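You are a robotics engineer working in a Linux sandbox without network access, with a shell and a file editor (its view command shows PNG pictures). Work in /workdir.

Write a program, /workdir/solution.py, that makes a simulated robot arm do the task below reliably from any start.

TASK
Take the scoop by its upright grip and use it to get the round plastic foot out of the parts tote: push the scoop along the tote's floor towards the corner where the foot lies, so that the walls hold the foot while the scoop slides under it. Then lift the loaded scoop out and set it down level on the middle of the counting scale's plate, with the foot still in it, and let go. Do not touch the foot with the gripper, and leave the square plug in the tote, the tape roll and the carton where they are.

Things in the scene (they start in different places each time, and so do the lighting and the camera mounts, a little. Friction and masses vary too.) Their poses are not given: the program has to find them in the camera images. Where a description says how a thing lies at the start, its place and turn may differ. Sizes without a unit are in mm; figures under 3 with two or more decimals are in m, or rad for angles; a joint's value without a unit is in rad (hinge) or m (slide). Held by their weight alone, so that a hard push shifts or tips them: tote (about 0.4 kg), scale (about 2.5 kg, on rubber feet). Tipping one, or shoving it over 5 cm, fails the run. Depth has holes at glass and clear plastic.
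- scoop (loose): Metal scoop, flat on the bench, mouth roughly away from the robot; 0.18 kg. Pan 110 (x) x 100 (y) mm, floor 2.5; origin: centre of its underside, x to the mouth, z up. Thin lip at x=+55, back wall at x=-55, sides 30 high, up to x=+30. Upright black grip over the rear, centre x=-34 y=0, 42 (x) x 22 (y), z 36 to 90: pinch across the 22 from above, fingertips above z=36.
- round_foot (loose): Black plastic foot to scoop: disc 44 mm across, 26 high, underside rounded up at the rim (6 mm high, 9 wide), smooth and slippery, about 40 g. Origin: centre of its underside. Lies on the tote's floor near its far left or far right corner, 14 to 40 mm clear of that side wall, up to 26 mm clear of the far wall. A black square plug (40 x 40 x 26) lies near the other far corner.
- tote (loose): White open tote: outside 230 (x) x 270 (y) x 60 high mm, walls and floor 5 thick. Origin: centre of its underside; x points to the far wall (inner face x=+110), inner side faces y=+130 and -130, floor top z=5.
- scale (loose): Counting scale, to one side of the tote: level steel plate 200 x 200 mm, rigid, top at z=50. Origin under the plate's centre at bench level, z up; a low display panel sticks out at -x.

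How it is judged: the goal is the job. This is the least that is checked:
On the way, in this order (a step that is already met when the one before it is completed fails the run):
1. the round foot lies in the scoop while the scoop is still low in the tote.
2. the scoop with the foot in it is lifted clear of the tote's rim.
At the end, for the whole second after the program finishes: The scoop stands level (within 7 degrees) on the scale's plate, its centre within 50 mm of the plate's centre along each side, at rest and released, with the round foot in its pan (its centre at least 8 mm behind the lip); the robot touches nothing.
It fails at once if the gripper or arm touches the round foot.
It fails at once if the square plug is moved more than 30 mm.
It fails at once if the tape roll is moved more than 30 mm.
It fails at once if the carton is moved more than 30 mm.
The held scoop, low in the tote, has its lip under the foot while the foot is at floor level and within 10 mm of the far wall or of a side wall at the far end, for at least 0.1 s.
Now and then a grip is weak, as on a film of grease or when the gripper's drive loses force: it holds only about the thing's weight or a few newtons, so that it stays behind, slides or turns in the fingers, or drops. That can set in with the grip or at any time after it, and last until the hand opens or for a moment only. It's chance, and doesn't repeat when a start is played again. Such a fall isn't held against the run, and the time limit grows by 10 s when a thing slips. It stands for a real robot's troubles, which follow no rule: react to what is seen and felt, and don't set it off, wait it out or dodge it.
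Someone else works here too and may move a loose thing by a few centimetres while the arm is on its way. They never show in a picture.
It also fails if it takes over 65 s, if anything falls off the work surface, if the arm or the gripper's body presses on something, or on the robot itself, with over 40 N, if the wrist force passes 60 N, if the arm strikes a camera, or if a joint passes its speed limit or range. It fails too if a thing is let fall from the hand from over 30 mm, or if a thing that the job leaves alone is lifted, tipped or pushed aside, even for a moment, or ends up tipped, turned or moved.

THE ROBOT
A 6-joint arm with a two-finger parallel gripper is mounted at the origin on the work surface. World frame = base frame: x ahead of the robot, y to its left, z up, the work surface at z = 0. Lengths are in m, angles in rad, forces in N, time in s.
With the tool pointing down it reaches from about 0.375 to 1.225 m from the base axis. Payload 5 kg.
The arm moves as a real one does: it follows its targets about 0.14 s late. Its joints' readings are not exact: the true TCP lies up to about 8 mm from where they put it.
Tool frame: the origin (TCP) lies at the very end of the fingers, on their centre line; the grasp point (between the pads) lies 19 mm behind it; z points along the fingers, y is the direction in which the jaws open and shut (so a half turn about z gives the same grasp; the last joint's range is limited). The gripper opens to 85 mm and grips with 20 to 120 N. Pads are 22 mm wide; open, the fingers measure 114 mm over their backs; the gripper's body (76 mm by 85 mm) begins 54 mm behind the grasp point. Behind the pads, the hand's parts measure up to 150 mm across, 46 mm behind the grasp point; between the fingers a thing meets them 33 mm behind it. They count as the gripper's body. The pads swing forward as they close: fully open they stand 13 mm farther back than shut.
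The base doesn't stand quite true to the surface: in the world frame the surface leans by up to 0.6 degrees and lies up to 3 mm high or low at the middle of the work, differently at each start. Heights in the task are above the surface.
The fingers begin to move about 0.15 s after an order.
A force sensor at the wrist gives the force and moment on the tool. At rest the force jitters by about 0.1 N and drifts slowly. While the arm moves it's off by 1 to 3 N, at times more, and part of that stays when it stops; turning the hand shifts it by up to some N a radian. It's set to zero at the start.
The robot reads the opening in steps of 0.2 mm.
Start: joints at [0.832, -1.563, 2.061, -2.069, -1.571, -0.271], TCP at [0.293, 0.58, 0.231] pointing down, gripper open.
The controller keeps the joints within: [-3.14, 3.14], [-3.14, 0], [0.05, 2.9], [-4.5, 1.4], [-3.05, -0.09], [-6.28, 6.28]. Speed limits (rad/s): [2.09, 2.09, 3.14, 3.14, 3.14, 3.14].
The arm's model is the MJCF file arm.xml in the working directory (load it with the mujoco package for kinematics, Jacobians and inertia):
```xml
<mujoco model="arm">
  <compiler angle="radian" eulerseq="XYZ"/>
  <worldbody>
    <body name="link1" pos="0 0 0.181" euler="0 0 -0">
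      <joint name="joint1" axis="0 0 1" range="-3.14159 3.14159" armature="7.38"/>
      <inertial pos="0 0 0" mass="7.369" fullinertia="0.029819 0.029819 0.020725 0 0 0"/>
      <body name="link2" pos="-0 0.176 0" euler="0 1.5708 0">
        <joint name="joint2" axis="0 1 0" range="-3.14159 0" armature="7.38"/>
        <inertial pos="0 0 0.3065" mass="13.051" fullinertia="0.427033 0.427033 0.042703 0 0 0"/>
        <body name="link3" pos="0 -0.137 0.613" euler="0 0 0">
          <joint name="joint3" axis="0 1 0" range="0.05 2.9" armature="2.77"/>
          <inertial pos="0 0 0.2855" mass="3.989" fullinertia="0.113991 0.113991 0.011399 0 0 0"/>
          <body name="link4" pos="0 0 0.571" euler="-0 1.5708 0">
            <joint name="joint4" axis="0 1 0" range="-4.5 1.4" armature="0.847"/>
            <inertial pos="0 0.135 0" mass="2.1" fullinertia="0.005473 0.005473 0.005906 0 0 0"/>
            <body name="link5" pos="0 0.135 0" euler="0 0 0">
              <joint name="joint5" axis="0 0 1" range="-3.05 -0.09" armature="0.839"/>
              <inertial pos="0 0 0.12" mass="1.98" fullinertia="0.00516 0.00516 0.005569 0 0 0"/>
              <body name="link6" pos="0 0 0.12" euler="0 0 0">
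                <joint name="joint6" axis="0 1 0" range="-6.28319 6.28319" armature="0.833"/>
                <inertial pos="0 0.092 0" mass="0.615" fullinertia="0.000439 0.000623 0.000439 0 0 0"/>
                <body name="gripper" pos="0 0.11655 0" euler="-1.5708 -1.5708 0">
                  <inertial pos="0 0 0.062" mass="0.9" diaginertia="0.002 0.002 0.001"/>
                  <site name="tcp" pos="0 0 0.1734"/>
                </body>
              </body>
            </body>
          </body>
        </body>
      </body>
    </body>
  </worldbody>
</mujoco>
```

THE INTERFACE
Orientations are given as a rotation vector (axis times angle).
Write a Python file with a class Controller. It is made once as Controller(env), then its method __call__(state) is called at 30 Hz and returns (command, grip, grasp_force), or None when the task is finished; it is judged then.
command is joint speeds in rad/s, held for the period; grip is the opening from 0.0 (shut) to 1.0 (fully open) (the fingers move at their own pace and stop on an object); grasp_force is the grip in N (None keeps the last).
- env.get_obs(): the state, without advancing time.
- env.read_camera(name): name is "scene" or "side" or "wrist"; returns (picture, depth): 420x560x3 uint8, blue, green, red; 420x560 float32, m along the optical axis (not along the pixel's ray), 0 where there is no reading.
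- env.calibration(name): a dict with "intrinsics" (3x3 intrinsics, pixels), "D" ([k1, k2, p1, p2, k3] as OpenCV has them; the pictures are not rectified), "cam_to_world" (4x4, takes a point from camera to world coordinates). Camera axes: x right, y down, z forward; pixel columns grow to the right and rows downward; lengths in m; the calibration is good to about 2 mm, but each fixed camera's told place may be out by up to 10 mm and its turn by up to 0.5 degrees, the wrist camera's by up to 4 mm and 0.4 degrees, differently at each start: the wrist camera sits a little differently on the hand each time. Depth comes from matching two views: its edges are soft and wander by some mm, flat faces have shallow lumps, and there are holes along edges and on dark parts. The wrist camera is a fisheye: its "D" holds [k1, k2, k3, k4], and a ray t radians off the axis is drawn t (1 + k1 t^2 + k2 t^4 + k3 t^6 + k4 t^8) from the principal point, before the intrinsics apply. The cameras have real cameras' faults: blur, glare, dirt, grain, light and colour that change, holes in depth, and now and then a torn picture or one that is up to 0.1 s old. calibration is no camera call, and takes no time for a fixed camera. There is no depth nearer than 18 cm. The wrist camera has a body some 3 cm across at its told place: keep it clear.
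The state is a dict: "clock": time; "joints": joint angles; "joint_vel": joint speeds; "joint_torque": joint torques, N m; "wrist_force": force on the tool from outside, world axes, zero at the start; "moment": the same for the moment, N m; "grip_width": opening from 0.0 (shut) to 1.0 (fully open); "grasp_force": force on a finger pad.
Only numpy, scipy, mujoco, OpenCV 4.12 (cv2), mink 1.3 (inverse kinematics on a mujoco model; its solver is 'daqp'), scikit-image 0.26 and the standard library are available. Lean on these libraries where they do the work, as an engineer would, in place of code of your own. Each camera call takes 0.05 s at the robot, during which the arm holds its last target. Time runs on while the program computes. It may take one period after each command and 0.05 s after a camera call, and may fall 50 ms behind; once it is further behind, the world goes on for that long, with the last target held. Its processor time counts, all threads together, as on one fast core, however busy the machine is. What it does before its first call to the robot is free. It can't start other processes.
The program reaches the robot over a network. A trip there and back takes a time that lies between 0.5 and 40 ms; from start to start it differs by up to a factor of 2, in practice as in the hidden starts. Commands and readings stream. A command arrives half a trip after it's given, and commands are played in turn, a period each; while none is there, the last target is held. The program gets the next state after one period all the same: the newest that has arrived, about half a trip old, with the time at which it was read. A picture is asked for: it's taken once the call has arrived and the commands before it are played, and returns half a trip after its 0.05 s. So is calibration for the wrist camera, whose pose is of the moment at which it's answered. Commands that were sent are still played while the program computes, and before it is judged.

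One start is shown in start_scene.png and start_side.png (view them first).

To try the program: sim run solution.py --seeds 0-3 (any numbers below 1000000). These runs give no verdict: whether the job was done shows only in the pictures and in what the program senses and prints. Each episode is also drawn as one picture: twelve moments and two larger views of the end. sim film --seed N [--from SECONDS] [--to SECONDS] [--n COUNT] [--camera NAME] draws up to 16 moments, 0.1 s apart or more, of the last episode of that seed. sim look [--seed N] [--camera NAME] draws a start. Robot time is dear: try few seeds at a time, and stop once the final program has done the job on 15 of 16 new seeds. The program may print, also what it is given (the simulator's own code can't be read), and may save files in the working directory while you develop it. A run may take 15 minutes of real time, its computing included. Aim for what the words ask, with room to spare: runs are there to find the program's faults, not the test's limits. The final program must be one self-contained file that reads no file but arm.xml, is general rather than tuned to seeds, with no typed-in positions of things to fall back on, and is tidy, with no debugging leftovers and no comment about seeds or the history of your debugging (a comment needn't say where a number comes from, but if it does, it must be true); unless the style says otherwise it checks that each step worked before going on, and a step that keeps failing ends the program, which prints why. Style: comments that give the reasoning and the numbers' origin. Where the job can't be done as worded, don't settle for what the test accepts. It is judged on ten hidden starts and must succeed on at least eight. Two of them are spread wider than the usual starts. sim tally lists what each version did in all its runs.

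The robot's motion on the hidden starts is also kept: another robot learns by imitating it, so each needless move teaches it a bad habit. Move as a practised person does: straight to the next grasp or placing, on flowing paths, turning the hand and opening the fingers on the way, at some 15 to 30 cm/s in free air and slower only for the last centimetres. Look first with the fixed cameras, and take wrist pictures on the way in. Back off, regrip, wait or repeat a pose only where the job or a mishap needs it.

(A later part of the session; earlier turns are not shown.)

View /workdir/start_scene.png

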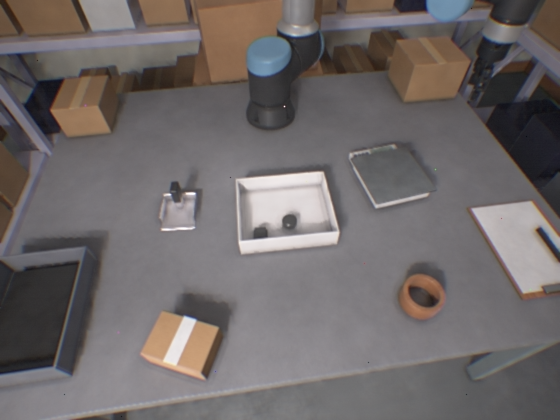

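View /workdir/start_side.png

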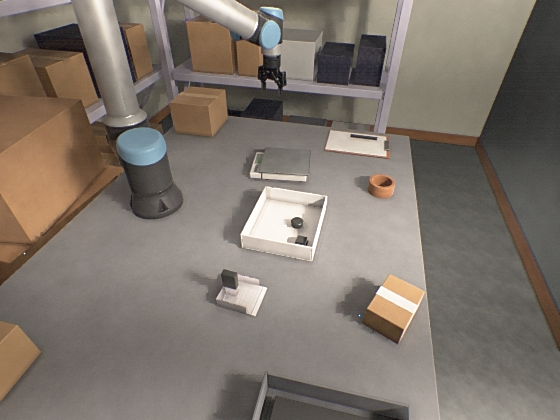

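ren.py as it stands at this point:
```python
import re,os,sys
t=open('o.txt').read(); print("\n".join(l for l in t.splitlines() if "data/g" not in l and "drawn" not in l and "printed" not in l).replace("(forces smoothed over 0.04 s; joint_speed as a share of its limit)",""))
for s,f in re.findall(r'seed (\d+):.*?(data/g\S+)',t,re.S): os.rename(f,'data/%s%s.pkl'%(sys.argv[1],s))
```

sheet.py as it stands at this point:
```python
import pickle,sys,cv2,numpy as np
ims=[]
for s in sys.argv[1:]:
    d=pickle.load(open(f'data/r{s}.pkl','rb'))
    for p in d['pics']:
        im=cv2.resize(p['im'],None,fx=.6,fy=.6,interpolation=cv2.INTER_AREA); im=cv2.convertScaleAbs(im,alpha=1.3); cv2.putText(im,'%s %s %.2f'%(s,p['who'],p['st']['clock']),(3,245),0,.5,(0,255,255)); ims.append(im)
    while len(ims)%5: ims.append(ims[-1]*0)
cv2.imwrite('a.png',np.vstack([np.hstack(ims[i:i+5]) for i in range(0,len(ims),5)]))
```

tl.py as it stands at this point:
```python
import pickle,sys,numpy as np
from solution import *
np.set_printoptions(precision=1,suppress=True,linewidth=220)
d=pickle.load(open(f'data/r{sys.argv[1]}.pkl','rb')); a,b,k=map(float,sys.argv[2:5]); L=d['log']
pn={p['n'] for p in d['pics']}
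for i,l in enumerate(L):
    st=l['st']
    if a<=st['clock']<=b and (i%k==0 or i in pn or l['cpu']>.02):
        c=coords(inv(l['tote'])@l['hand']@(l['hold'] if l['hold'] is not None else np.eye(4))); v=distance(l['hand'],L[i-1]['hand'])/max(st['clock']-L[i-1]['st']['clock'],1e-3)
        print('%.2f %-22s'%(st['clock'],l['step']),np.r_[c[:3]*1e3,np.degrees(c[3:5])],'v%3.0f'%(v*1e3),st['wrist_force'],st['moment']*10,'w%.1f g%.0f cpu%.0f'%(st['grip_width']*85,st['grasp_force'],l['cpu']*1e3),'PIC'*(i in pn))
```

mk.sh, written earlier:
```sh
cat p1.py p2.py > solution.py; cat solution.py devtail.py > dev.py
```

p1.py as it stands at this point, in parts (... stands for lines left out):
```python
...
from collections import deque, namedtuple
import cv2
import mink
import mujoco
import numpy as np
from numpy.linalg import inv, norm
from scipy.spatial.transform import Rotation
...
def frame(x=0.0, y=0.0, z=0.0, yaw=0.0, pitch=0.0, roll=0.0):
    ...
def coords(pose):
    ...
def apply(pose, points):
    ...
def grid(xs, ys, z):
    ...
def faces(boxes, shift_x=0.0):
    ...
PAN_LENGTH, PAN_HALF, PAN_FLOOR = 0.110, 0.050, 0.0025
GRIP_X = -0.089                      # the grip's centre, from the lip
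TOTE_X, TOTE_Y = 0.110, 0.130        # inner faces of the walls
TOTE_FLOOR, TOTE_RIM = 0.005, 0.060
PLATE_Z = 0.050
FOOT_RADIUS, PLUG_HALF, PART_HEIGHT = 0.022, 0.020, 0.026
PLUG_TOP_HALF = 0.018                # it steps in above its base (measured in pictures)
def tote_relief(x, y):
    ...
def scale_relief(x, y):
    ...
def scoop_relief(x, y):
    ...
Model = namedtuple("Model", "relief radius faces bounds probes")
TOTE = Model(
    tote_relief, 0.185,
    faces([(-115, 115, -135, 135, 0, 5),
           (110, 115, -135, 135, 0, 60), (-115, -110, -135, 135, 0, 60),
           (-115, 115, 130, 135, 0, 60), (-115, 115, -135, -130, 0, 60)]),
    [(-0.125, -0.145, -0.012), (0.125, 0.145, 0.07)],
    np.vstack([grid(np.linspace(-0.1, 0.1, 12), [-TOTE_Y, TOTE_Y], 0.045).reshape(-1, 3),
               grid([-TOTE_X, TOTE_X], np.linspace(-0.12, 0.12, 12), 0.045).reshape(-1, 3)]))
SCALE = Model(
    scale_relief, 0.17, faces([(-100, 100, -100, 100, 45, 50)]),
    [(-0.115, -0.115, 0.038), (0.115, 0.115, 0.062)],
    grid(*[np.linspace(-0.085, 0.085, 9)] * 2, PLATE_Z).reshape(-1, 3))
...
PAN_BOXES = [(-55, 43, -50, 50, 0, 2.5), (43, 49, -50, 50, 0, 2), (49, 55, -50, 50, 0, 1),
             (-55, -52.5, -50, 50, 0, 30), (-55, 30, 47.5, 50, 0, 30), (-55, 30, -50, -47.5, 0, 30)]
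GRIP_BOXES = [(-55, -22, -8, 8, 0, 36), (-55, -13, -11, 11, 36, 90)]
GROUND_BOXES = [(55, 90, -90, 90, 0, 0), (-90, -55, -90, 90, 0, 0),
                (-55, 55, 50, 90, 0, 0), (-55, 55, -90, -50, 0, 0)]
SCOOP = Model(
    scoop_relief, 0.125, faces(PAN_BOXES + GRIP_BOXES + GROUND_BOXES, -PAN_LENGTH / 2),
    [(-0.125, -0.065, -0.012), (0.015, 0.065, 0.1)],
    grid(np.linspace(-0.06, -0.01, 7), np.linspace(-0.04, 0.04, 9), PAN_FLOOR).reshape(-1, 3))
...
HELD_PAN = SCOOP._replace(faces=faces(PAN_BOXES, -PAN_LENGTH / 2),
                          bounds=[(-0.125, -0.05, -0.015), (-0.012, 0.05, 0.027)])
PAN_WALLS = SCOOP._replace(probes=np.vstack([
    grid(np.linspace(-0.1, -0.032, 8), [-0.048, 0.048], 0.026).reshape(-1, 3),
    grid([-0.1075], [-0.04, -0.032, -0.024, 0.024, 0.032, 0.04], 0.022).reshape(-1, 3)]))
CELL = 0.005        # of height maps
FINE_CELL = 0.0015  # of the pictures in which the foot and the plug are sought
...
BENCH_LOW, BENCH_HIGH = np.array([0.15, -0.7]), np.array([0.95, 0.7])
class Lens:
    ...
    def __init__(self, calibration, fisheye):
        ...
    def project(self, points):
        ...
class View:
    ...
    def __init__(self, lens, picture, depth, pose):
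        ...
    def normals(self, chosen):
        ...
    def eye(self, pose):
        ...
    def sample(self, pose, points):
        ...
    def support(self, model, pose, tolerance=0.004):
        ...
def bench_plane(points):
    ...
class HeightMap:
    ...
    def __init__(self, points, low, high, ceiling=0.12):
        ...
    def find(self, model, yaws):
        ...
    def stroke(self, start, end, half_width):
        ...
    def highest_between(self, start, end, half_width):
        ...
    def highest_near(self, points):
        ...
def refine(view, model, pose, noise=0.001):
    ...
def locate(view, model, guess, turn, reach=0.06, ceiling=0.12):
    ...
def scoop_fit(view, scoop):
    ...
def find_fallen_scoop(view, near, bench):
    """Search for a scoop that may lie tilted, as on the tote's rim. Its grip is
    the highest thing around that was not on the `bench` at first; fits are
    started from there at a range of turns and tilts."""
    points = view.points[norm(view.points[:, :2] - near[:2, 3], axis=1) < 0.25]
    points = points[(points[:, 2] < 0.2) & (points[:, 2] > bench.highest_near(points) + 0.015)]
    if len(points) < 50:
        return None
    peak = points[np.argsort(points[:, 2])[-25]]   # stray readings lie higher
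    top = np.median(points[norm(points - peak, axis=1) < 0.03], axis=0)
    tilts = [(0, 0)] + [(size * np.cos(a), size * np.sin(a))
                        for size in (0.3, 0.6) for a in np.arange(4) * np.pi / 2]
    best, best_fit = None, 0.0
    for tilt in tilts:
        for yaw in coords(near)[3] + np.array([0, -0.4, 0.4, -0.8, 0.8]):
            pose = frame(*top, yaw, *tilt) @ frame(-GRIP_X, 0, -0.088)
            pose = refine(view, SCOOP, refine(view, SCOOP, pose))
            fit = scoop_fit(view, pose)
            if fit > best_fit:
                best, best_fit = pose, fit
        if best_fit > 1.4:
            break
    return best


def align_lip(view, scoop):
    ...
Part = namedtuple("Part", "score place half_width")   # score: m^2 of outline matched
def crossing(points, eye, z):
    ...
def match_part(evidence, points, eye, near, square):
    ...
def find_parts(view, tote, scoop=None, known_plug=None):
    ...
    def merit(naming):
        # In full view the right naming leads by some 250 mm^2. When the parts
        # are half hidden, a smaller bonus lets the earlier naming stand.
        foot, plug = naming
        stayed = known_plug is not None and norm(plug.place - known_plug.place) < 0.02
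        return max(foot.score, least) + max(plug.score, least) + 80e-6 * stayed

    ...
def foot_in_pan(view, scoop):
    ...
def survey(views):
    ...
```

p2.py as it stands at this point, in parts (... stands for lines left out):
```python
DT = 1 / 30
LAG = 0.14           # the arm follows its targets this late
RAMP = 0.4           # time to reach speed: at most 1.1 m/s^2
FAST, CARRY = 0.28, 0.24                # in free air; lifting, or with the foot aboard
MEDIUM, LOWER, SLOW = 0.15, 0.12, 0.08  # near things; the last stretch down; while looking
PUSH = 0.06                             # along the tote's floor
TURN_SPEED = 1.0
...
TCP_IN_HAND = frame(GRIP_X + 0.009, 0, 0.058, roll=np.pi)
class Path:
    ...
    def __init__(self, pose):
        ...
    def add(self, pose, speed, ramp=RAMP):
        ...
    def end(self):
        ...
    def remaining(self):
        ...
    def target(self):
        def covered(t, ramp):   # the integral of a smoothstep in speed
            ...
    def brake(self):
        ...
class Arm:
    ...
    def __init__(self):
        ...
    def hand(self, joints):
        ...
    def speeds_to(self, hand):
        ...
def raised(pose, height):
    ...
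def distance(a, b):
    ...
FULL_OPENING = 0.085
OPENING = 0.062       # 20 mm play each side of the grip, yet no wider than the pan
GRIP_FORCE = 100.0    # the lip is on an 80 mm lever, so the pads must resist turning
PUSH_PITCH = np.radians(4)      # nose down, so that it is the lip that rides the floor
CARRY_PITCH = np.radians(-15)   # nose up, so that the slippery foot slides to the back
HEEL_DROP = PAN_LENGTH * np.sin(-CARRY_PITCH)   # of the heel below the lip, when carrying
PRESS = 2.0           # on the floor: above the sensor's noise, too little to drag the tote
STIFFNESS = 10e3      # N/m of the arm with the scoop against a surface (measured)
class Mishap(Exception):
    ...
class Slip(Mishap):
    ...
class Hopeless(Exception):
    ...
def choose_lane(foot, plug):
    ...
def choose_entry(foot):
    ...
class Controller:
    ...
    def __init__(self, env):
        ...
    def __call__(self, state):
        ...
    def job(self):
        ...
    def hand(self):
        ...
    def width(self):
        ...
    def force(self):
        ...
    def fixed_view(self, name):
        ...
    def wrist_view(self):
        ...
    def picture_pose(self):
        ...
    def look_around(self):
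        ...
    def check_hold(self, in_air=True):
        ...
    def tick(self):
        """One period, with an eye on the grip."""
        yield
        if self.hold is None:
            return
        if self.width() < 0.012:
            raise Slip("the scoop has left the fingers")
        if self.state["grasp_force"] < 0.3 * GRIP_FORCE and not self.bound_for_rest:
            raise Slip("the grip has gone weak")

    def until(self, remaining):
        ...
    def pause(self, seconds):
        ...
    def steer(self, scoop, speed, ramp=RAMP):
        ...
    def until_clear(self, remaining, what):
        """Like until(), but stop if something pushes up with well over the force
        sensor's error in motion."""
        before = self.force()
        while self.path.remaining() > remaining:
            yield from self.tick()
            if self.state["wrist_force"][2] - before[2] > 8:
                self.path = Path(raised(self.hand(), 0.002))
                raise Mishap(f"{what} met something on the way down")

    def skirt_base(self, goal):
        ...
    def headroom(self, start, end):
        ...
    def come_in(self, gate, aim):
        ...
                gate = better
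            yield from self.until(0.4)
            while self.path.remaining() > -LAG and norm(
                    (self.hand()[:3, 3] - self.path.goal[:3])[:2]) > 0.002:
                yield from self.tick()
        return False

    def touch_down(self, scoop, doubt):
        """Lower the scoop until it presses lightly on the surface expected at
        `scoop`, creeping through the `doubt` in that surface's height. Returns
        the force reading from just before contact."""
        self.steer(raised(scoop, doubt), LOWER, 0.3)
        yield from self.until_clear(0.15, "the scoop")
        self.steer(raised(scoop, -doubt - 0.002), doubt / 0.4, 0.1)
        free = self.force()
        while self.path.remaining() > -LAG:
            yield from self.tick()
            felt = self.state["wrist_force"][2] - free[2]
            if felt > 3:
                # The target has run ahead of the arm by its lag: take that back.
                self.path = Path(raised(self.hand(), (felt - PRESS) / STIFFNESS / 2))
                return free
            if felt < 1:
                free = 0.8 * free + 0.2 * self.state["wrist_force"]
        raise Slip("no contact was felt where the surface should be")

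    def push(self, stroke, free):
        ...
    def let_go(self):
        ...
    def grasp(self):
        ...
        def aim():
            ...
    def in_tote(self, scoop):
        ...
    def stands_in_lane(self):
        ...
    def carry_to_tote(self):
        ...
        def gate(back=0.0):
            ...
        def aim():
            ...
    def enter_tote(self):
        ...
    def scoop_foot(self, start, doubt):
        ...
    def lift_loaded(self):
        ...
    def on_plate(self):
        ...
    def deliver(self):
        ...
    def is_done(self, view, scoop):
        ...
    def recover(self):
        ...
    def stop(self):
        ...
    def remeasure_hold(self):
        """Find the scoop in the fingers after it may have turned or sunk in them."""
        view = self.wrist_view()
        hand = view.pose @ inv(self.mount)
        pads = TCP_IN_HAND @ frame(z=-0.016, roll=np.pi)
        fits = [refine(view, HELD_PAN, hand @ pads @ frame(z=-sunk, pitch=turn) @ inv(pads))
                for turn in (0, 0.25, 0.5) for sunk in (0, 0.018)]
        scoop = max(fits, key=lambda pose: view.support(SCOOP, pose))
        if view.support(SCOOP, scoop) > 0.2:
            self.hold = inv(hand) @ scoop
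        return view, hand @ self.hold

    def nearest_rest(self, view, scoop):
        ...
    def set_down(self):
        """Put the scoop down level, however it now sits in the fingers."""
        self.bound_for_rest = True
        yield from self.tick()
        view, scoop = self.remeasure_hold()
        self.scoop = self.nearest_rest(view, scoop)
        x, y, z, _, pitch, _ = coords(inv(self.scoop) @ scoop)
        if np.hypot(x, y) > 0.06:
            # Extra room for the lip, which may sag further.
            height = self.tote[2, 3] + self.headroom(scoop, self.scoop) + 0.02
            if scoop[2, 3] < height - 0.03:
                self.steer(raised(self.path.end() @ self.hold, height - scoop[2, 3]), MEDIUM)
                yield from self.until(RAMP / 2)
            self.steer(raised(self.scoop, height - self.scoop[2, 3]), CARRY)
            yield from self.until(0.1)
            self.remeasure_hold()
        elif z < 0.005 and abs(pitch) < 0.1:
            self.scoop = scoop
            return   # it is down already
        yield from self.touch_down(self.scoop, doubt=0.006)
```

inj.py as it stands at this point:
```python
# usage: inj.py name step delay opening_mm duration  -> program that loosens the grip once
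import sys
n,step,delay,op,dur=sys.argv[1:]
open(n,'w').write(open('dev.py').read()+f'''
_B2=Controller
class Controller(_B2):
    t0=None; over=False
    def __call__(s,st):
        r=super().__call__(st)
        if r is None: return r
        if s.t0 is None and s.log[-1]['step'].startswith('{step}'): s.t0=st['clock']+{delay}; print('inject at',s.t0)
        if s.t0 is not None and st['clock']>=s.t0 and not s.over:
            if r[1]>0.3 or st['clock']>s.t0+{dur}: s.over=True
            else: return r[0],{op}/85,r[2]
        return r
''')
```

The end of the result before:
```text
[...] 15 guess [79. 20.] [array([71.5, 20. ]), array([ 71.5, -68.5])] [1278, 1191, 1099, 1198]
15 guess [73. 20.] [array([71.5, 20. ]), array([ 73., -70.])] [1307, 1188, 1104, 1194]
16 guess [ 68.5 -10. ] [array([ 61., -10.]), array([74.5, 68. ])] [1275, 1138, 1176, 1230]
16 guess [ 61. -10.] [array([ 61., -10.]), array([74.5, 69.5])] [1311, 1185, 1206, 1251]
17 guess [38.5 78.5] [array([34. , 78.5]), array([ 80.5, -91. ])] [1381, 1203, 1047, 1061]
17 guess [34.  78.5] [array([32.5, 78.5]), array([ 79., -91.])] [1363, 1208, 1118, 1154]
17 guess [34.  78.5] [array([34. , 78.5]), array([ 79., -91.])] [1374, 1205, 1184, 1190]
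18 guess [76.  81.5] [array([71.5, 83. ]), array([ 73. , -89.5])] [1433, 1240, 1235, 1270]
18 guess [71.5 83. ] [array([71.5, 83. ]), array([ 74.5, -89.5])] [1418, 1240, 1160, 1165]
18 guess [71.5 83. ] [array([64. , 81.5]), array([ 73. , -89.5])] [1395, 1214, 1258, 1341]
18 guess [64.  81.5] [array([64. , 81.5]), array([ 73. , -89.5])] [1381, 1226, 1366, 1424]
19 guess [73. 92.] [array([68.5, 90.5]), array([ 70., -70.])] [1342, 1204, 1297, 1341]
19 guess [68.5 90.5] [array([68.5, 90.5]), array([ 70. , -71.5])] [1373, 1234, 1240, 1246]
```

```bash
cd /workdir; sed -i 's/leads by some 250 mm^2/leads by some 150 mm^2/; s/80e-6 \* stayed/60e-6 * stayed/' p1.py; sh mk.sh
r(){ python inj.py i$1.py $2 $3 $4 $5; [ -n "$6" ] && cat >> i$1.py <<'E'
    def look_around(s):
        super().look_around(); s.foot,s.plug=s.plug,s.foot
E
sim run i$1.py --seeds $1-$1 > o.txt; python ren.py r; }
r 20 carry_to_tote/come_in 0.4 30 0.3 swap; r 21 carry_to_tote/come_in 1.3 30 0.3; r 22 scoop_foot/push 0.9 21.9 99; r 23 lift_loaded 0.9 21.95 99;  r 24 deliver 0.9 21.95 99
```

```text
seed 20: ran (24.18 s, 0.22 s of it while the program computed)
  peaks : {'wrist_N': 8.55, 'joint_speed': 0.31}; upsets: ['scoop was moved 26 mm at 1.0 s']
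    inject at 4.6833
    Mishap at 4.8 s: the grip has gone weak.
    While setting the scoop down: the scoop has left the fingers.
    Done: the scoop stands on the scale with the foot in it.
    foot [29.5 90.5] plug [ 77.5 -80.5]
1 run
seed 21: ran (25.39 s, 0.45 s of it while the program computed)
  peaks : {'wrist_N': 8.73, 'joint_speed': 0.37}
    inject at 8.1333
    Mishap at 8.3 s: the grip has gone weak.
    While setting the scoop down: the scoop has left the fingers.
    Done: the scoop stands on the scale with the foot in it.
    foot [65.5 30.5] plug [ 83.5 -76. ]
1 run
seed 22: ran (23.62 s, 0.23 s of it while the program computed)
  peaks : {'wrist_N': 7.47, 'joint_speed': 0.35}
    inject at 12.4833
    Mishap at 12.7 s: the grip has gone weak.
    Done: the scoop stands on the scale with the foot in it.
    foot [61. 26.] plug [ 64. -79.]
1 run
seed 23: stopped at 11.34 s: the force at the wrist passed 60 N (11.34 s, 0.2 s of it while the program computed)
  peaks : {'wrist_N': 61.4, 'joint_speed': 0.3}; upsets: ['scoop was moved 27 mm at 1.1 s']
    inject at 10.591700000000001
    Mishap at 10.8 s: the grip has gone weak.
    While setting the scoop down: the scoop met something on the way down.
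1 run
seed 24: ran (25.11 s, 0.33 s of it while the program computed)
  peaks : {'wrist_N': 7.52, 'joint_speed': 0.48}; upsets: ['scoop was moved 35 mm at 1.0 s']
    inject at 12.9917
    Mishap at 13.7 s: the scoop has slipped in the fingers.
    While setting the scoop down: no contact was felt where the surface should be.
    Giving up: the scoop is lost, or lies so that its grip can't be taken from above.
    foot [ 32.5 -46. ] plug [77.5 80. ]
1 run
```

```bash
cd /workdir; sim film --seed 23 --from 10.5 --to 11.4 --n 9; sim film --seed 24 --from 12.9 --to 16 --n 12; python sheet.py 24 21; python tl.py 24 12.9 17.5 3 | cut -c1-72,72-150
```

View /workdir/a.png

```text
picture: /workdir/pics/part_0_23.png
picture: /workdir/pics/part_1_24.png
12.99 deliver/until          [  43.7 -155.1  113.5    0.2  -13.9] v239 [-1.7  1.3 -3.5] [-0.1  7.1 -0.1] w20.8 g98 cpu0 
13.09 deliver/until          [  32.2 -176.2  113.8    0.2  -13.9] v239 [-0.3  0.6 -1. ] [-0.1  7.2 -0.2] w20.8 g98 cpu1 
13.19 deliver/until          [  20.8 -197.2  114.1    0.3  -13.9] v239 [0.4 1.2 0.2] [0.3 5.7 0.1] w21.9 g1 cpu0 
13.29 deliver/until          [   9.4 -218.4  114.6    0.3  -13.9] v240 [-1.1 -0.7  0.7] [-0.2  5.4 -0. ] w21.9 g0 cpu1 
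13.39 deliver/until          [  -2.1 -239.5  115.     0.3  -13.9] v239 [-0.4  0.6 -1.1] [-0.2  5.3 -0.2] w21.9 g0 cpu0 
13.49 deliver/until          [ -13.5 -260.6  115.3    0.3  -13.9] v239 [ 0.5 -0.   0.3] [-0.2  5.1 -0.1] w21.9 g0 cpu0 
13.59 deliver/until          [ -24.9 -281.5  115.6    0.3  -13.9] v234 [-1.9  0.1 -0.5] [-0.4  5.4 -0.1] w21.9 g0 cpu0 
13.69 deliver/until          [ -35.3 -300.5  115.9    0.3  -13.9] v205 [-0.8  0.7 -1.7] [-1.   5.5 -0.3] w21.9 g0 cpu2 
13.72 recover/set_down       [ -38.3 -306.1  116.     0.3  -13.9] v189 [-0.9  0.5 -0.1] [-1.1  5.8 -0.5] w21.9 g0 cpu76 PIC
13.87 recover/set_down       [ -80.2 -324.4   50.8    0.1    0.8] v116 [-0.1 -1.1  0.7] [-1.3  5.9 -0.4] w21.9 g0 cpu112 PIC
13.95 recover/set_down       [ -82.  -327.3   50.7    0.1    0.8] v 41 [-0.5  0.6  0.5] [-0.5  5.6 -0.3] w21.9 g0 cpu1 
14.05 recover/set_down       [ -83.7 -330.3   50.8    0.1    0.8] v 38 [-0.1  0.1  0.1] [-0.3  5.3 -0.1] w21.9 g0 cpu1 
14.15 recover/set_down       [ -85.  -332.7   52.5    0.1    0.8] v 33 [-0.1  0.7 -0.2] [-0.5  5.6 -0.3] w21.9 g0 cpu0 
14.25 recover/set_down       [ -85.4 -333.3   58.1    0.1    0.8] v 72 [ 0.5  1.6 -1.2] [-0.3  5.6 -0.2] w21.9 g0 cpu2 
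14.35 recover/set_down       [ -85.3 -333.4   68.4    0.1    0.8] v118 [1.  0.4 0.2] [-0.2  5.4 -0.3] w21.9 g0 cpu0 
14.45 recover/set_down       [ -85.  -333.4   82.     0.1    0.8] v140 [-0.2  1.   1. ] [-0.3  5.2 -0.1] w21.9 g0 cpu0 
14.55 recover/set_down       [ -84.7 -333.5   95.     0.1    0.8] v121 [ 0.5  0.5 -0.7] [-0.1  5.  -0.2] w21.9 g0 cpu0 
14.65 recover/set_down       [ -84.4 -333.2  104.2    0.1    0.8] v 77 [-0.7  0.2 -0. ] [-0.6  4.8 -0.2] w21.9 g0 cpu1 
14.75 recover/set_down       [ -84.5 -330.4  108.6    0.     0.8] v 53 [ 0.2 -0.2 -0.2] [-1.4  5.  -0.7] w21.9 g0 cpu0 
14.85 recover/set_down       [ -84.6 -321.   109.7   -0.3    0.8] v119 [-0.1 -0.3 -0.1] [-1.7  5.4 -0.8] w21.9 g0 cpu1 
14.95 recover/set_down       [ -84.8 -304.   109.9   -0.9    0.8] v190 [-0.9  0.  -0.8] [-1.3  5.3 -0.5] w21.9 g0 cpu0 
15.05 recover/set_down       [ -85.1 -281.7  109.7   -1.7    0.8] v228 [-0.6  0.9 -0.6] [-0.4  5.2 -0.2] w21.9 g0 cpu0 
15.15 recover/set_down       [ -85.3 -257.6  109.5   -2.5    0.7] v238 [0.3 0.2 1. ] [ 0.   5.3 -0.1] w21.9 g0 cpu0 
15.25 recover/set_down       [ -85.6 -233.1  109.3   -3.4    0.7] v240 [ 2.4 -1.   0.5] [ 0.1  5.2 -0.1] w21.9 g0 cpu2 
15.35 recover/set_down       [ -85.9 -208.6  109.    -4.2    0.7] v240 [1.1 0.2 1.5] [-0.   5.2 -0. ] w21.9 g0 cpu2 
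15.45 recover/set_down       [ -86.1 -184.1  108.7   -5.1    0.7] v240 [ 1.9  2.1 -0.4] [ 0.2  5.3 -0.1] w21.9 g0 cpu0 
15.55 recover/set_down       [ -86.4 -159.6  108.5   -6.     0.7] v240 [0.5 1.2 1. ] [ 0.4  5.2 -0.2] w21.9 g0 cpu1 
15.65 recover/set_down       [ -86.6 -135.1  108.2   -6.8    0.7] v240 [ 0.4  0.7 -0.6] [ 0.3  5.4 -0.2] w21.9 g0 cpu0 
15.75 recover/set_down       [ -86.9 -110.5  107.9   -7.7    0.6] v240 [1.4 1.2 0.8] [ 0.3  5.1 -0.1] w21.9 g0 cpu0 
15.85 recover/set_down       [-87.1 -86.  107.6  -8.5   0.6] v240 [0.6 1.  0.3] [ 0.6  5.1 -0.1] w21.9 g0 cpu1 
15.95 recover/set_down       [-87.3 -61.5 107.3  -9.4   0.6] v241 [-0.2 -0.4  0.5] [ 0.5  5.2 -0.2] w21.9 g0 cpu0 
16.05 recover/set_down       [-87.5 -37.  107.  -10.3   0.6] v240 [ 0.6 -0.2 -1.5] [ 0.6  5.1 -0.1] w21.9 g0 cpu0 
16.15 recover/set_down       [-87.7 -12.5 106.7 -11.1   0.6] v241 [-1.5 -0.3 -0.1] [ 0.5  5.1 -0.1] w21.9 g0 cpu0 
16.25 recover/set_down       [-88.   12.  106.4 -12.    0.5] v240 [-0.3 -0.3  0.5] [ 0.8  5.1 -0.2] w21.9 g0 cpu1 
16.35 recover/set_down       [-88.2  36.5 106.1 -12.9   0.5] v240 [ 1.5  2.1 -2.4] [ 1.   5.3 -0.1] w21.9 g0 cpu0 
16.45 recover/set_down       [-88.4  61.  105.8 -13.7   0.5] v240 [1.9 0.4 0.5] [ 1.   5.  -0.2] w21.9 g0 cpu1 
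16.55 recover/set_down       [-88.6  85.4 105.6 -14.6   0.5] v240 [-0.3 -0.7  1.5] [ 1.1  5.1 -0.1] w21.9 g0 cpu1 
16.65 recover/set_down       [-88.8 109.9 105.3 -15.4   0.5] v240 [-1.1  2.2 -0.6] [ 1.1  5.1 -0.1] w21.9 g0 cpu1 
16.75 recover/set_down       [-89.  134.4 105.1 -16.3   0.5] v240 [-1.1 -0.6 -0.6] [ 1.2  5.  -0.1] w21.9 g0 cpu0 
16.85 recover/set_down       [-89.2 158.8 104.9 -17.2   0.4] v240 [ 1.1 -0.6  1.2] [ 1.3  5.  -0.3] w21.9 g0 cpu0 
16.95 recover/set_down       [-89.4 183.3 104.7 -18.    0.4] v240 [ 0.3 -1.5 -0.4] [ 1.4  5.1 -0.2] w21.9 g0 cpu0 
17.05 recover/set_down       [-89.5 207.8 104.4 -18.9   0.4] v240 [ 0.8 -1.  -1.2] [1.5 5.1 0.1] w21.9 g0 cpu1 
17.15 recover/set_down       [-89.7 232.2 104.2 -19.7   0.4] v240 [-0.4  0.5  0.1] [ 1.5  5.  -0.1] w21.9 g0 cpu1 
17.25 recover/set_down       [-89.8 256.  104.  -20.6   0.4] v227 [-0.1  1.3 -0.1] [2.4 4.9 0.1] w21.9 g0 cpu2 
17.35 recover/set_down       [-89.9 275.9 103.7 -21.3   0.3] v176 [ 0.9  2.3 -1.1] [3.2 4.9 0.4] w21.9 g0 cpu1 
17.38 recover/set_down       [-90.  281.1 103.6 -21.4   0.3] v151 [-0.4  2.2 -1.8] [3.4 5.  0.3] w21.9 g0 cpu92 PIC
17.50 recover/set_down       [-90.2 291.7 103.4 -21.8   0.3] v 57 [ 0.3  1.5 -0.4] [ 2.8  5.  -0. ] w21.9 g0 cpu1
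```

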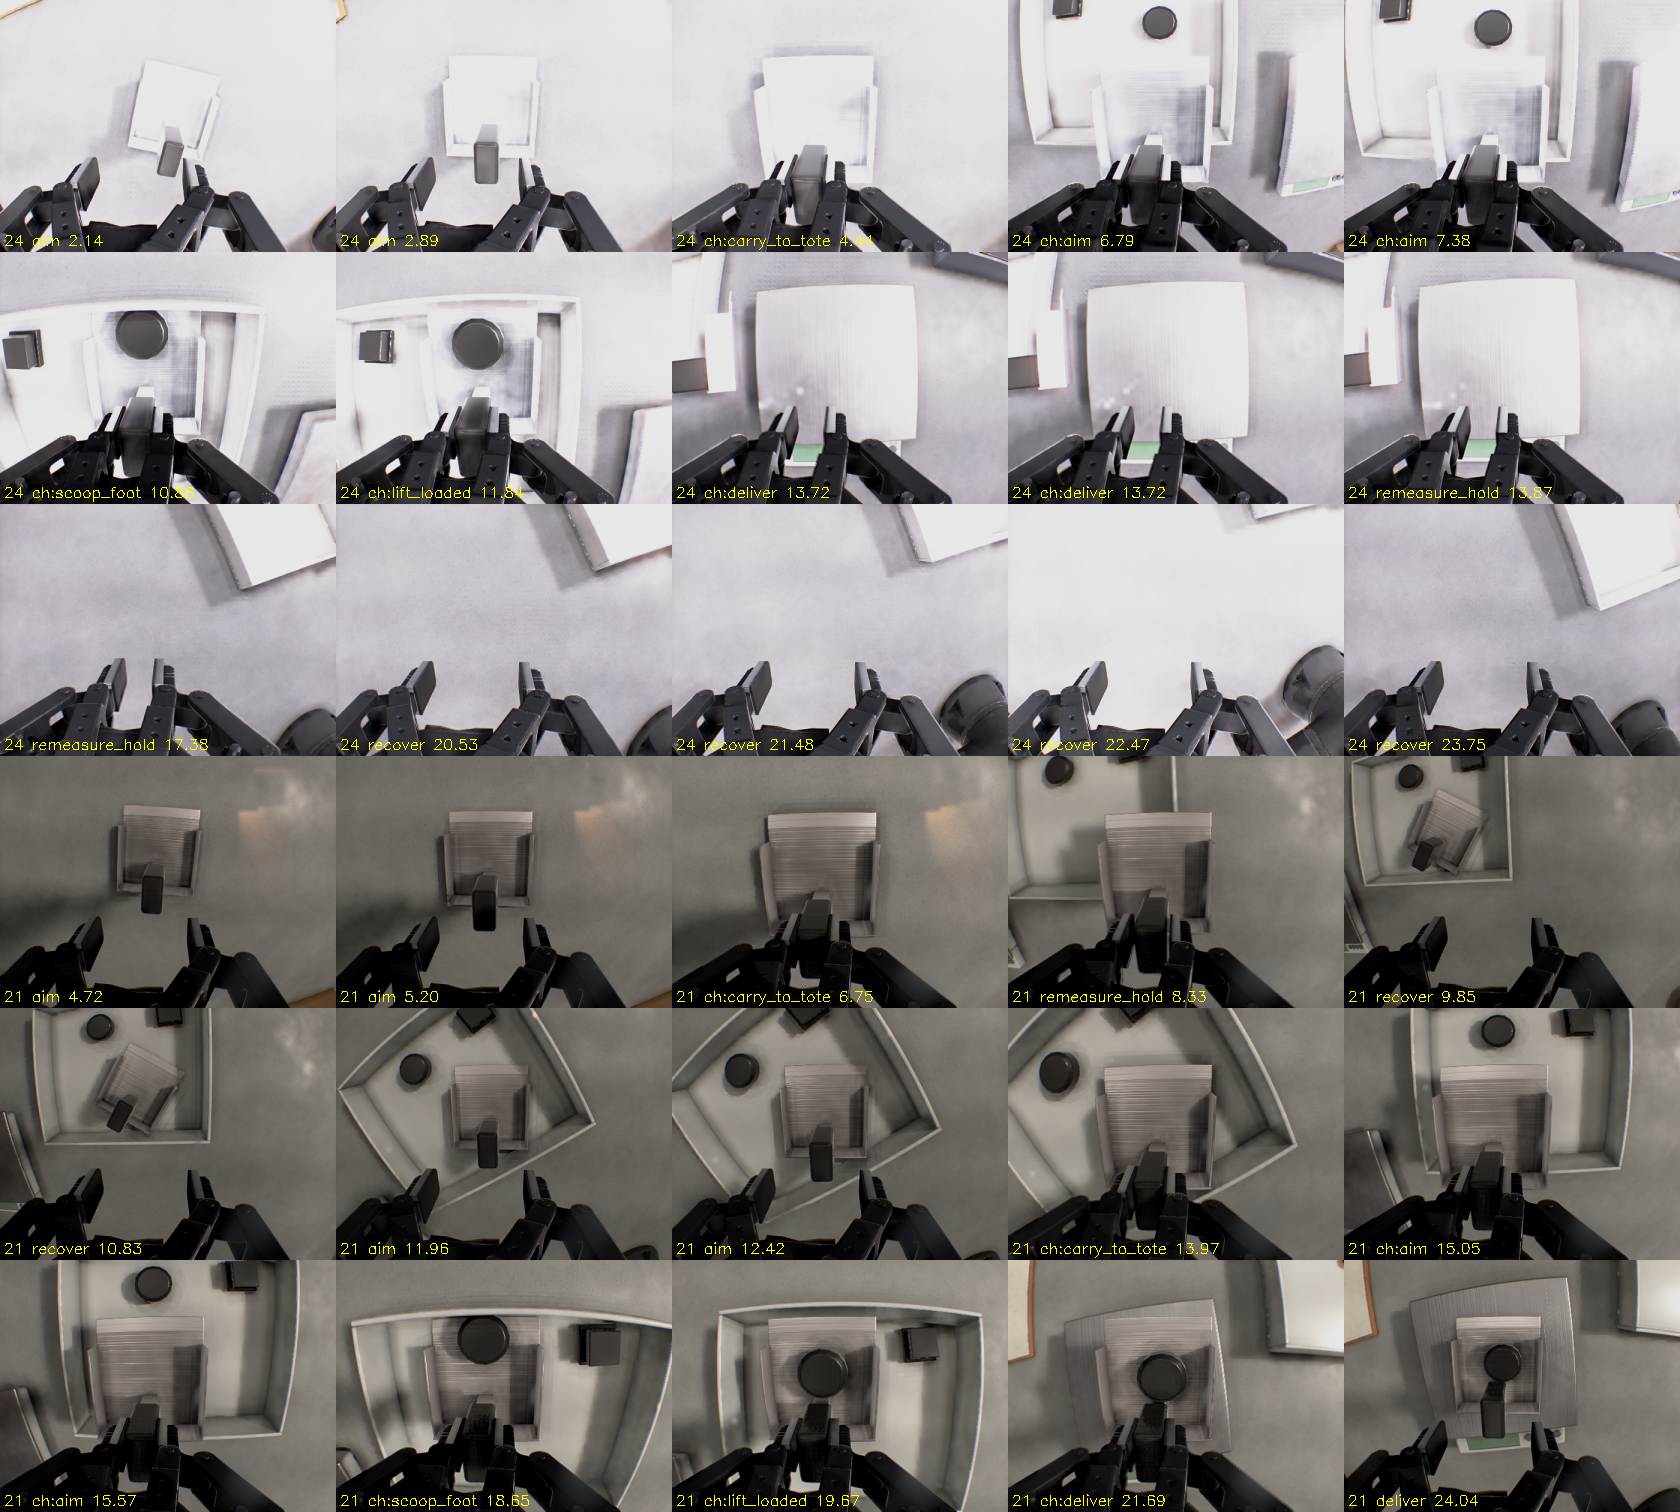

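View /workdir/pics/part_0_23.png

View /workdir/pics/part_1_24.png

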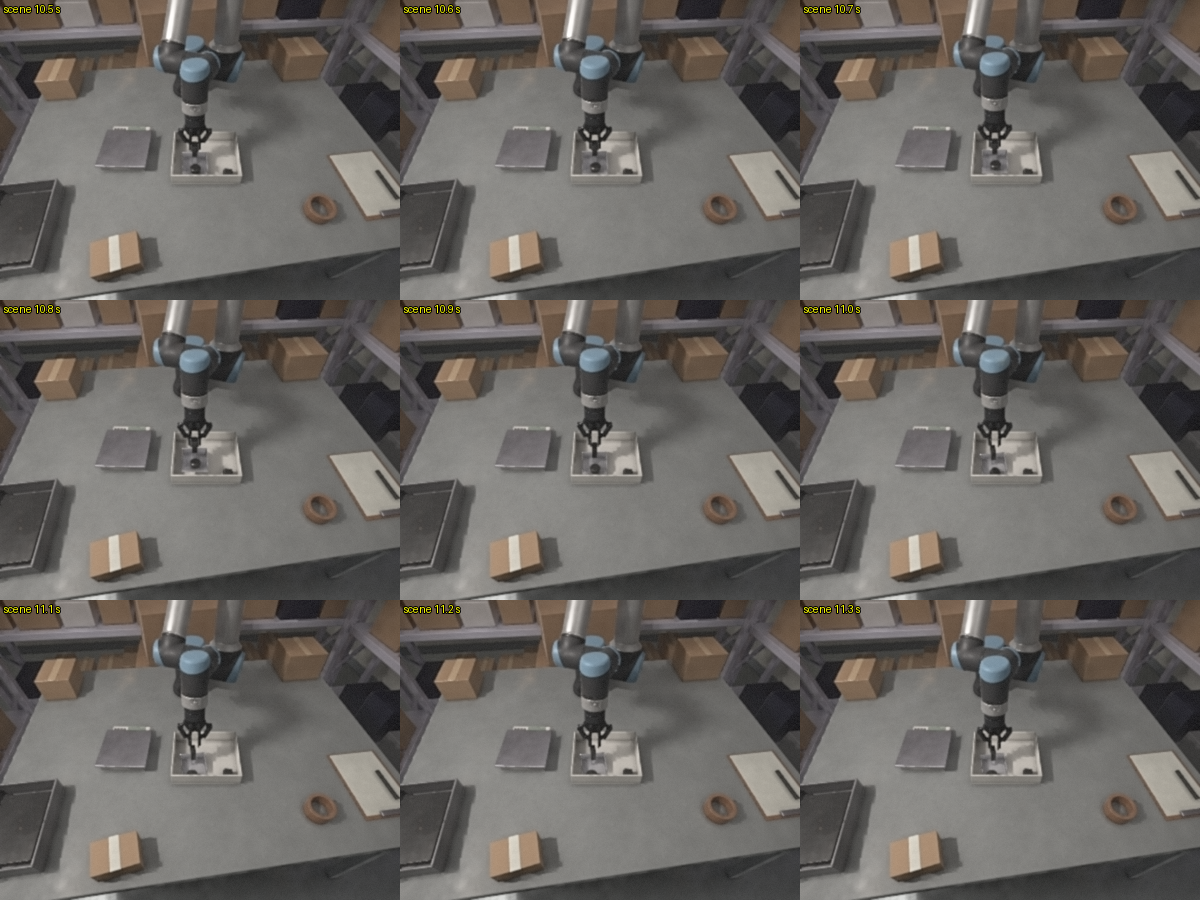

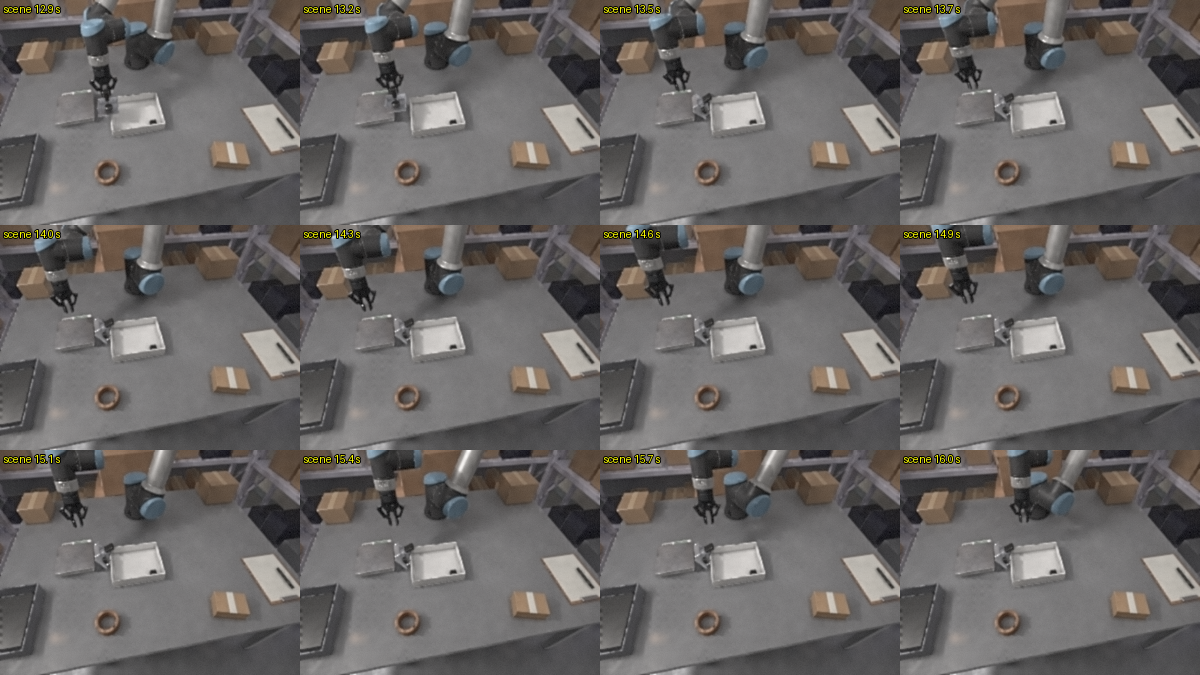

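```bash
cd /workdir; python - <<'E'
def rep(a,b):
    global s
    assert s.count(a)==1,(s.count(a),a)
    s=s.replace(a,b)
s=open('p2.py').read()
rep('''        scoop = max(fits, key=lambda pose: view.support(SCOOP, pose))
        if view.support(SCOOP, scoop) > 0.2:
            self.hold = inv(hand) @ scoop
''','''        # A fit that puts the grip outside the pads has taken the ground for the pan.
        fits = [pose for pose in fits
                if distance(pose @ pads, hand @ pads) < 0.035 and view.support(SCOOP, pose) > 0.2]
        if fits:
            self.hold = inv(hand) @ max(fits, key=lambda pose: view.support(SCOOP, pose))
        elif self.state["grasp_force"] < 1:
            raise Slip("the scoop has left the fingers")
''')
rep("self.width() < 0.012:","self.width() < 0.017:")
rep('''        yield from self.touch_down(self.scoop, doubt=0.006)
''','''        if z > 0.05:
            self.steer(raised(self.scoop, 0.04), MEDIUM, 0.3)
            yield from self.until_clear(0.3, "the scoop")
        # It may touch early now, so go slowly enough for the force to stop the arm in time.
        yield from self.touch_down(self.scoop, doubt=0.006, speed=0.045)
''')
rep('''            self.remeasure_hold()
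''','''            self.remeasure_hold()
            z = height - self.scoop[2, 3]
''')
rep("def touch_down(self, scoop, doubt):","def touch_down(self, scoop, doubt, speed=LOWER):")
rep("self.steer(raised(scoop, doubt), LOWER, 0.3)","self.steer(raised(scoop, doubt), speed, 0.3)")
rep('''                self.path = Path(raised(self.hand(), 0.002))
''','''                self.path = Path(raised(self.hand(), 0.008))
''')
open('p2.py','w').write(s)
s=open('p1.py').read()
rep("            if fit > best_fit:","            if fit > best_fit and pose[2, 2] > 0.7:   # beyond 45 degrees the hand has no room")
open('p1.py','w').write(s)
s=open('inj.py').read()
rep("if r[1]>0.3 or","if r[1]>0.3 or (st['grasp_force']<0.05 and {op}<22) or")
open('inj.py','w').write(s)
E
sh mk.sh
r(){ python inj.py i$1.py $2 $3 $4 $5; sim run i$1.py --seeds $1-$1 > o.txt; python ren.py r; }
r 23 lift_loaded 0.9 21.92 99;  r 24 deliver 0.9 21.91 99; r 25 carry_to_tote/come_in 0.6 21.92 99; python sheet.py 23 24 25
```

View /workdir/a.png

```text
seed 23: ran (21.88 s, 0.28 s of it while the program computed)
  peaks : {'wrist_N': 9.96, 'joint_speed': 0.36}; upsets: ['scoop was moved 27 mm at 1.1 s']
    inject at 10.591700000000001
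    Mishap at 10.8 s: the grip has gone weak.
    While setting the scoop down: the scoop has left the fingers.
    Done: the scoop stands on the scale with the foot in it.
    foot [ 68.5 -43. ] plug [77.5 89. ]
1 run
seed 24: ran (23.89 s, 0.74 s of it while the program computed)
  peaks : {'wrist_N': 8.37, 'joint_speed': 0.37}; upsets: ['scoop was moved 35 mm at 0.8 s']
    inject at 12.808300000000001
    Mishap at 13.4 s: the scoop has left the fingers.
    While setting the scoop down: the scoop has left the fingers.
    Done: the scoop stands on the scale with the foot in it.
    foot [ 32.5 -47.5] plug [76. 80.]
1 run
seed 25: ran (23.44 s, 0.21 s of it while the program computed)
  peaks : {'wrist_N': 8.65, 'joint_speed': 0.29}
    inject at 5.3332999999999995
    Mishap at 5.5 s: the grip has gone weak.
    Done: the scoop stands on the scale with the foot in it.
    foot [ 62.5 -22. ] plug [64.  72.5]
1 run
```

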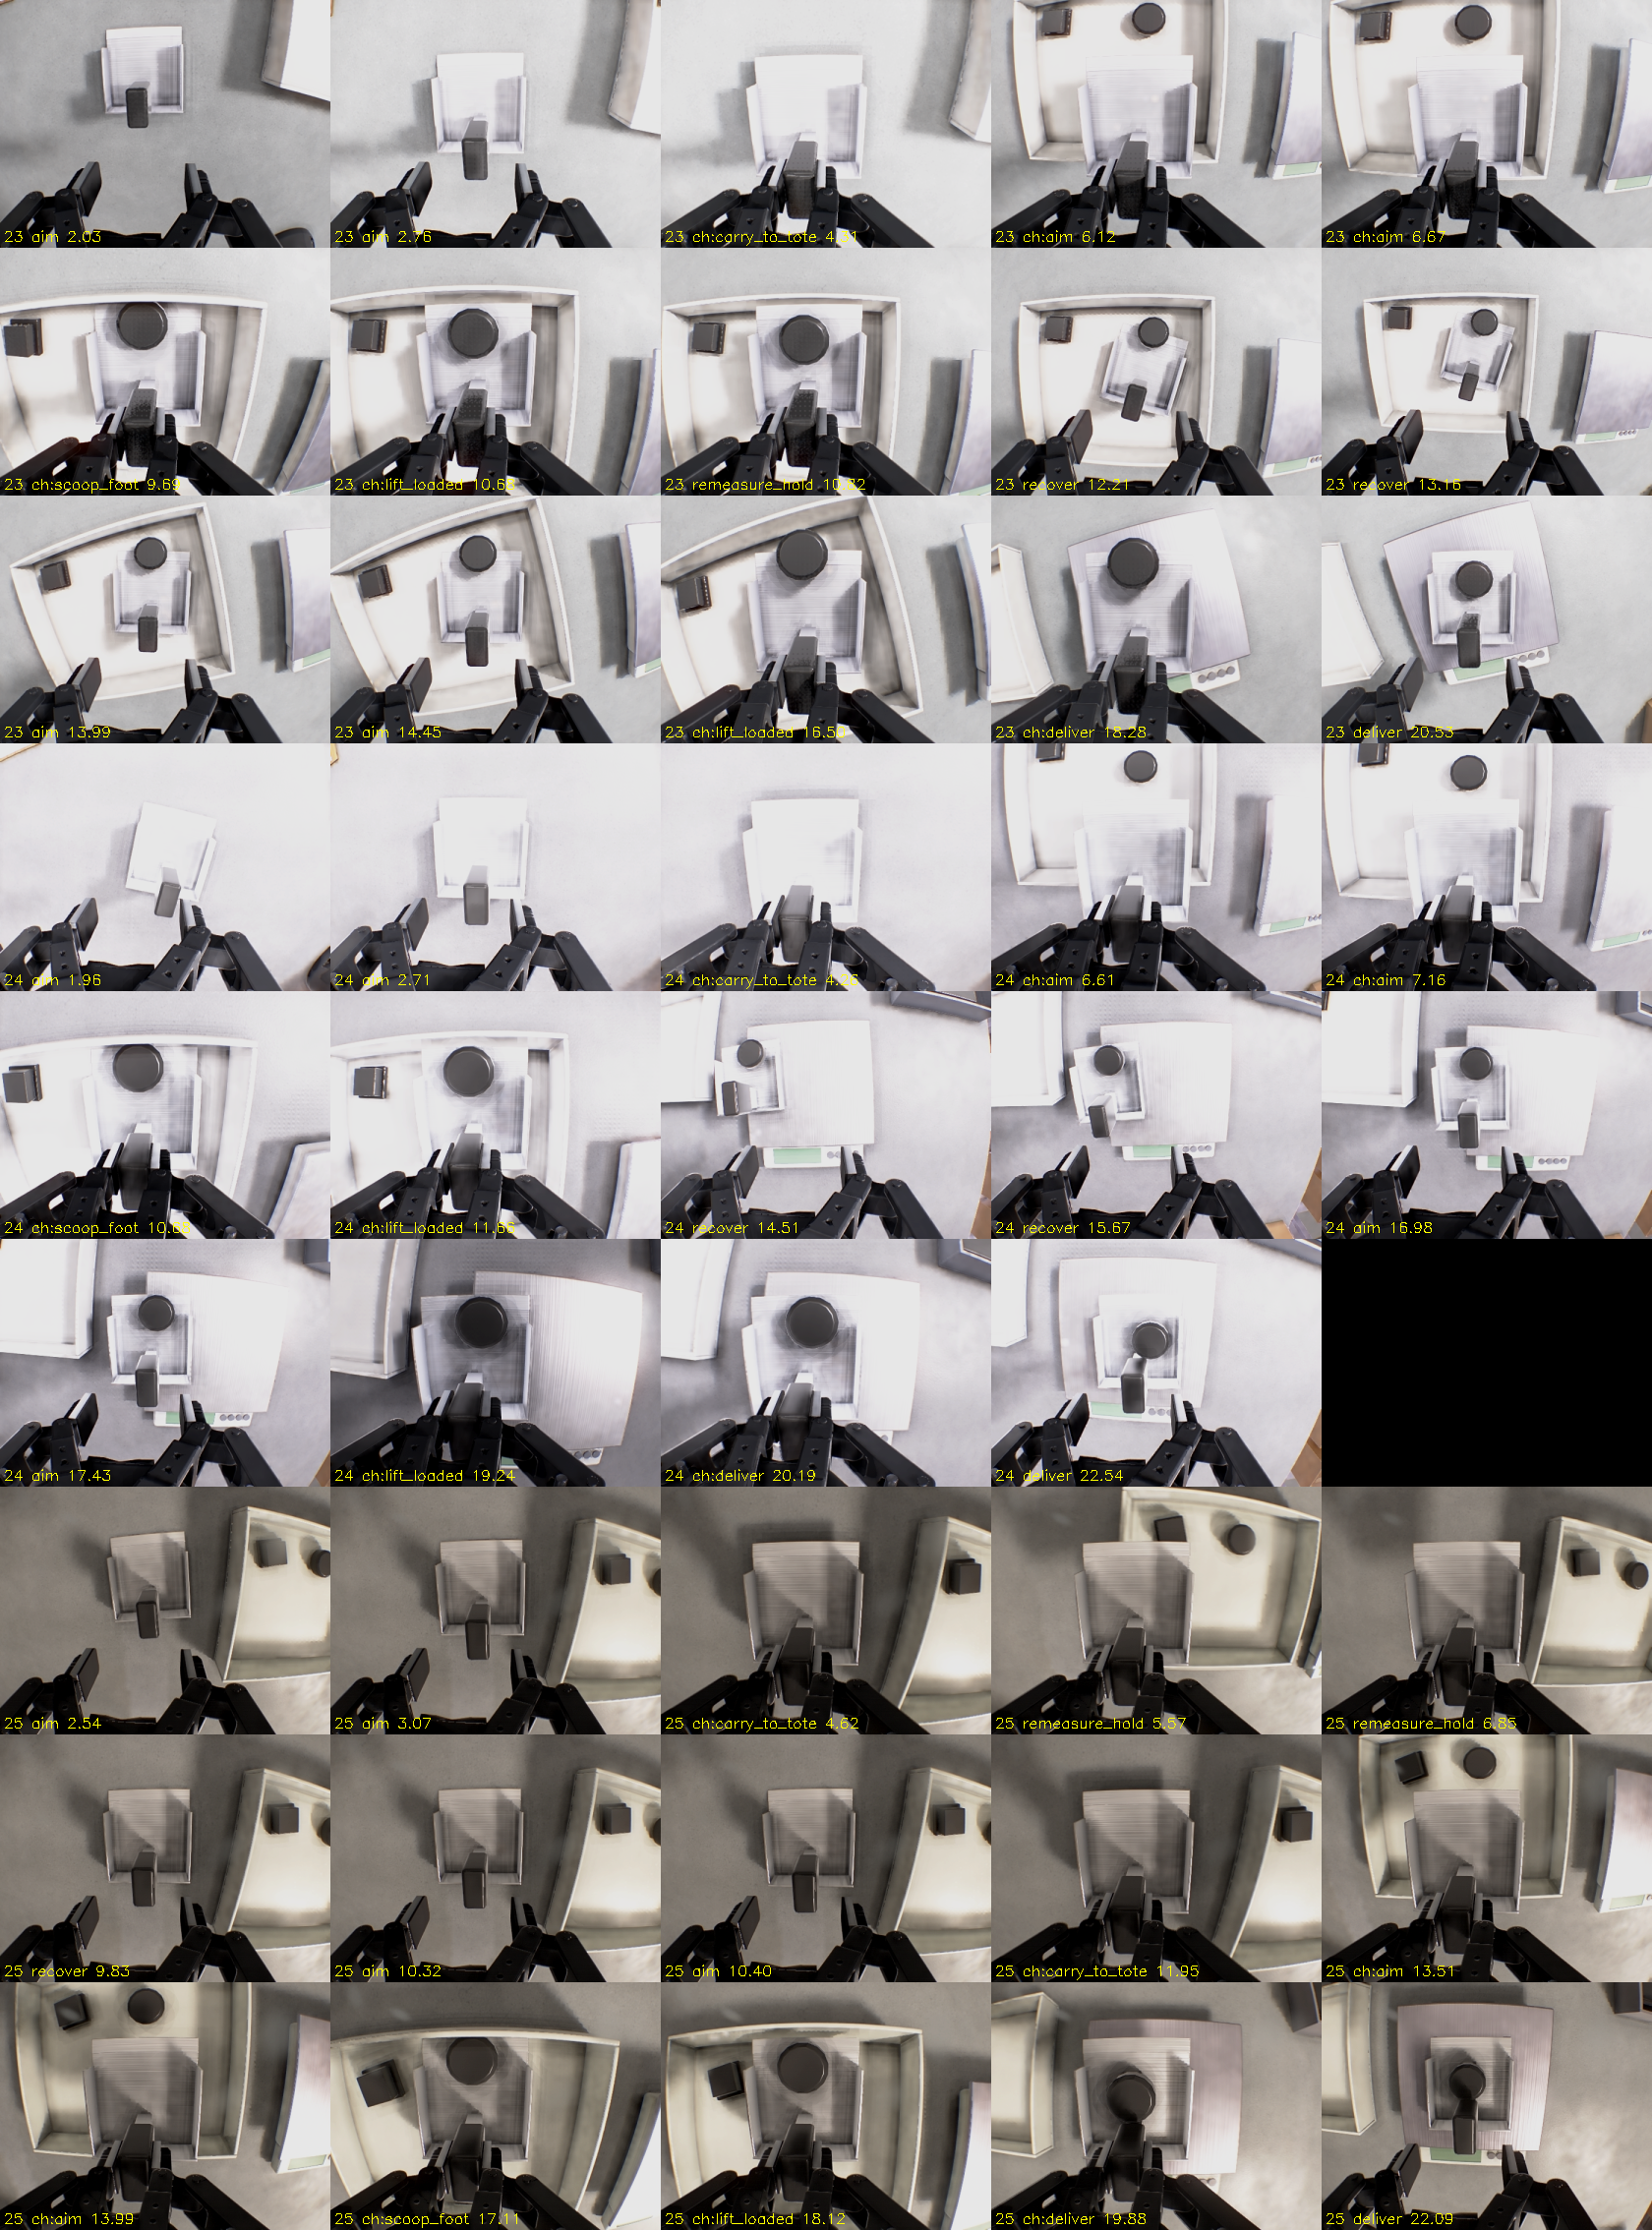

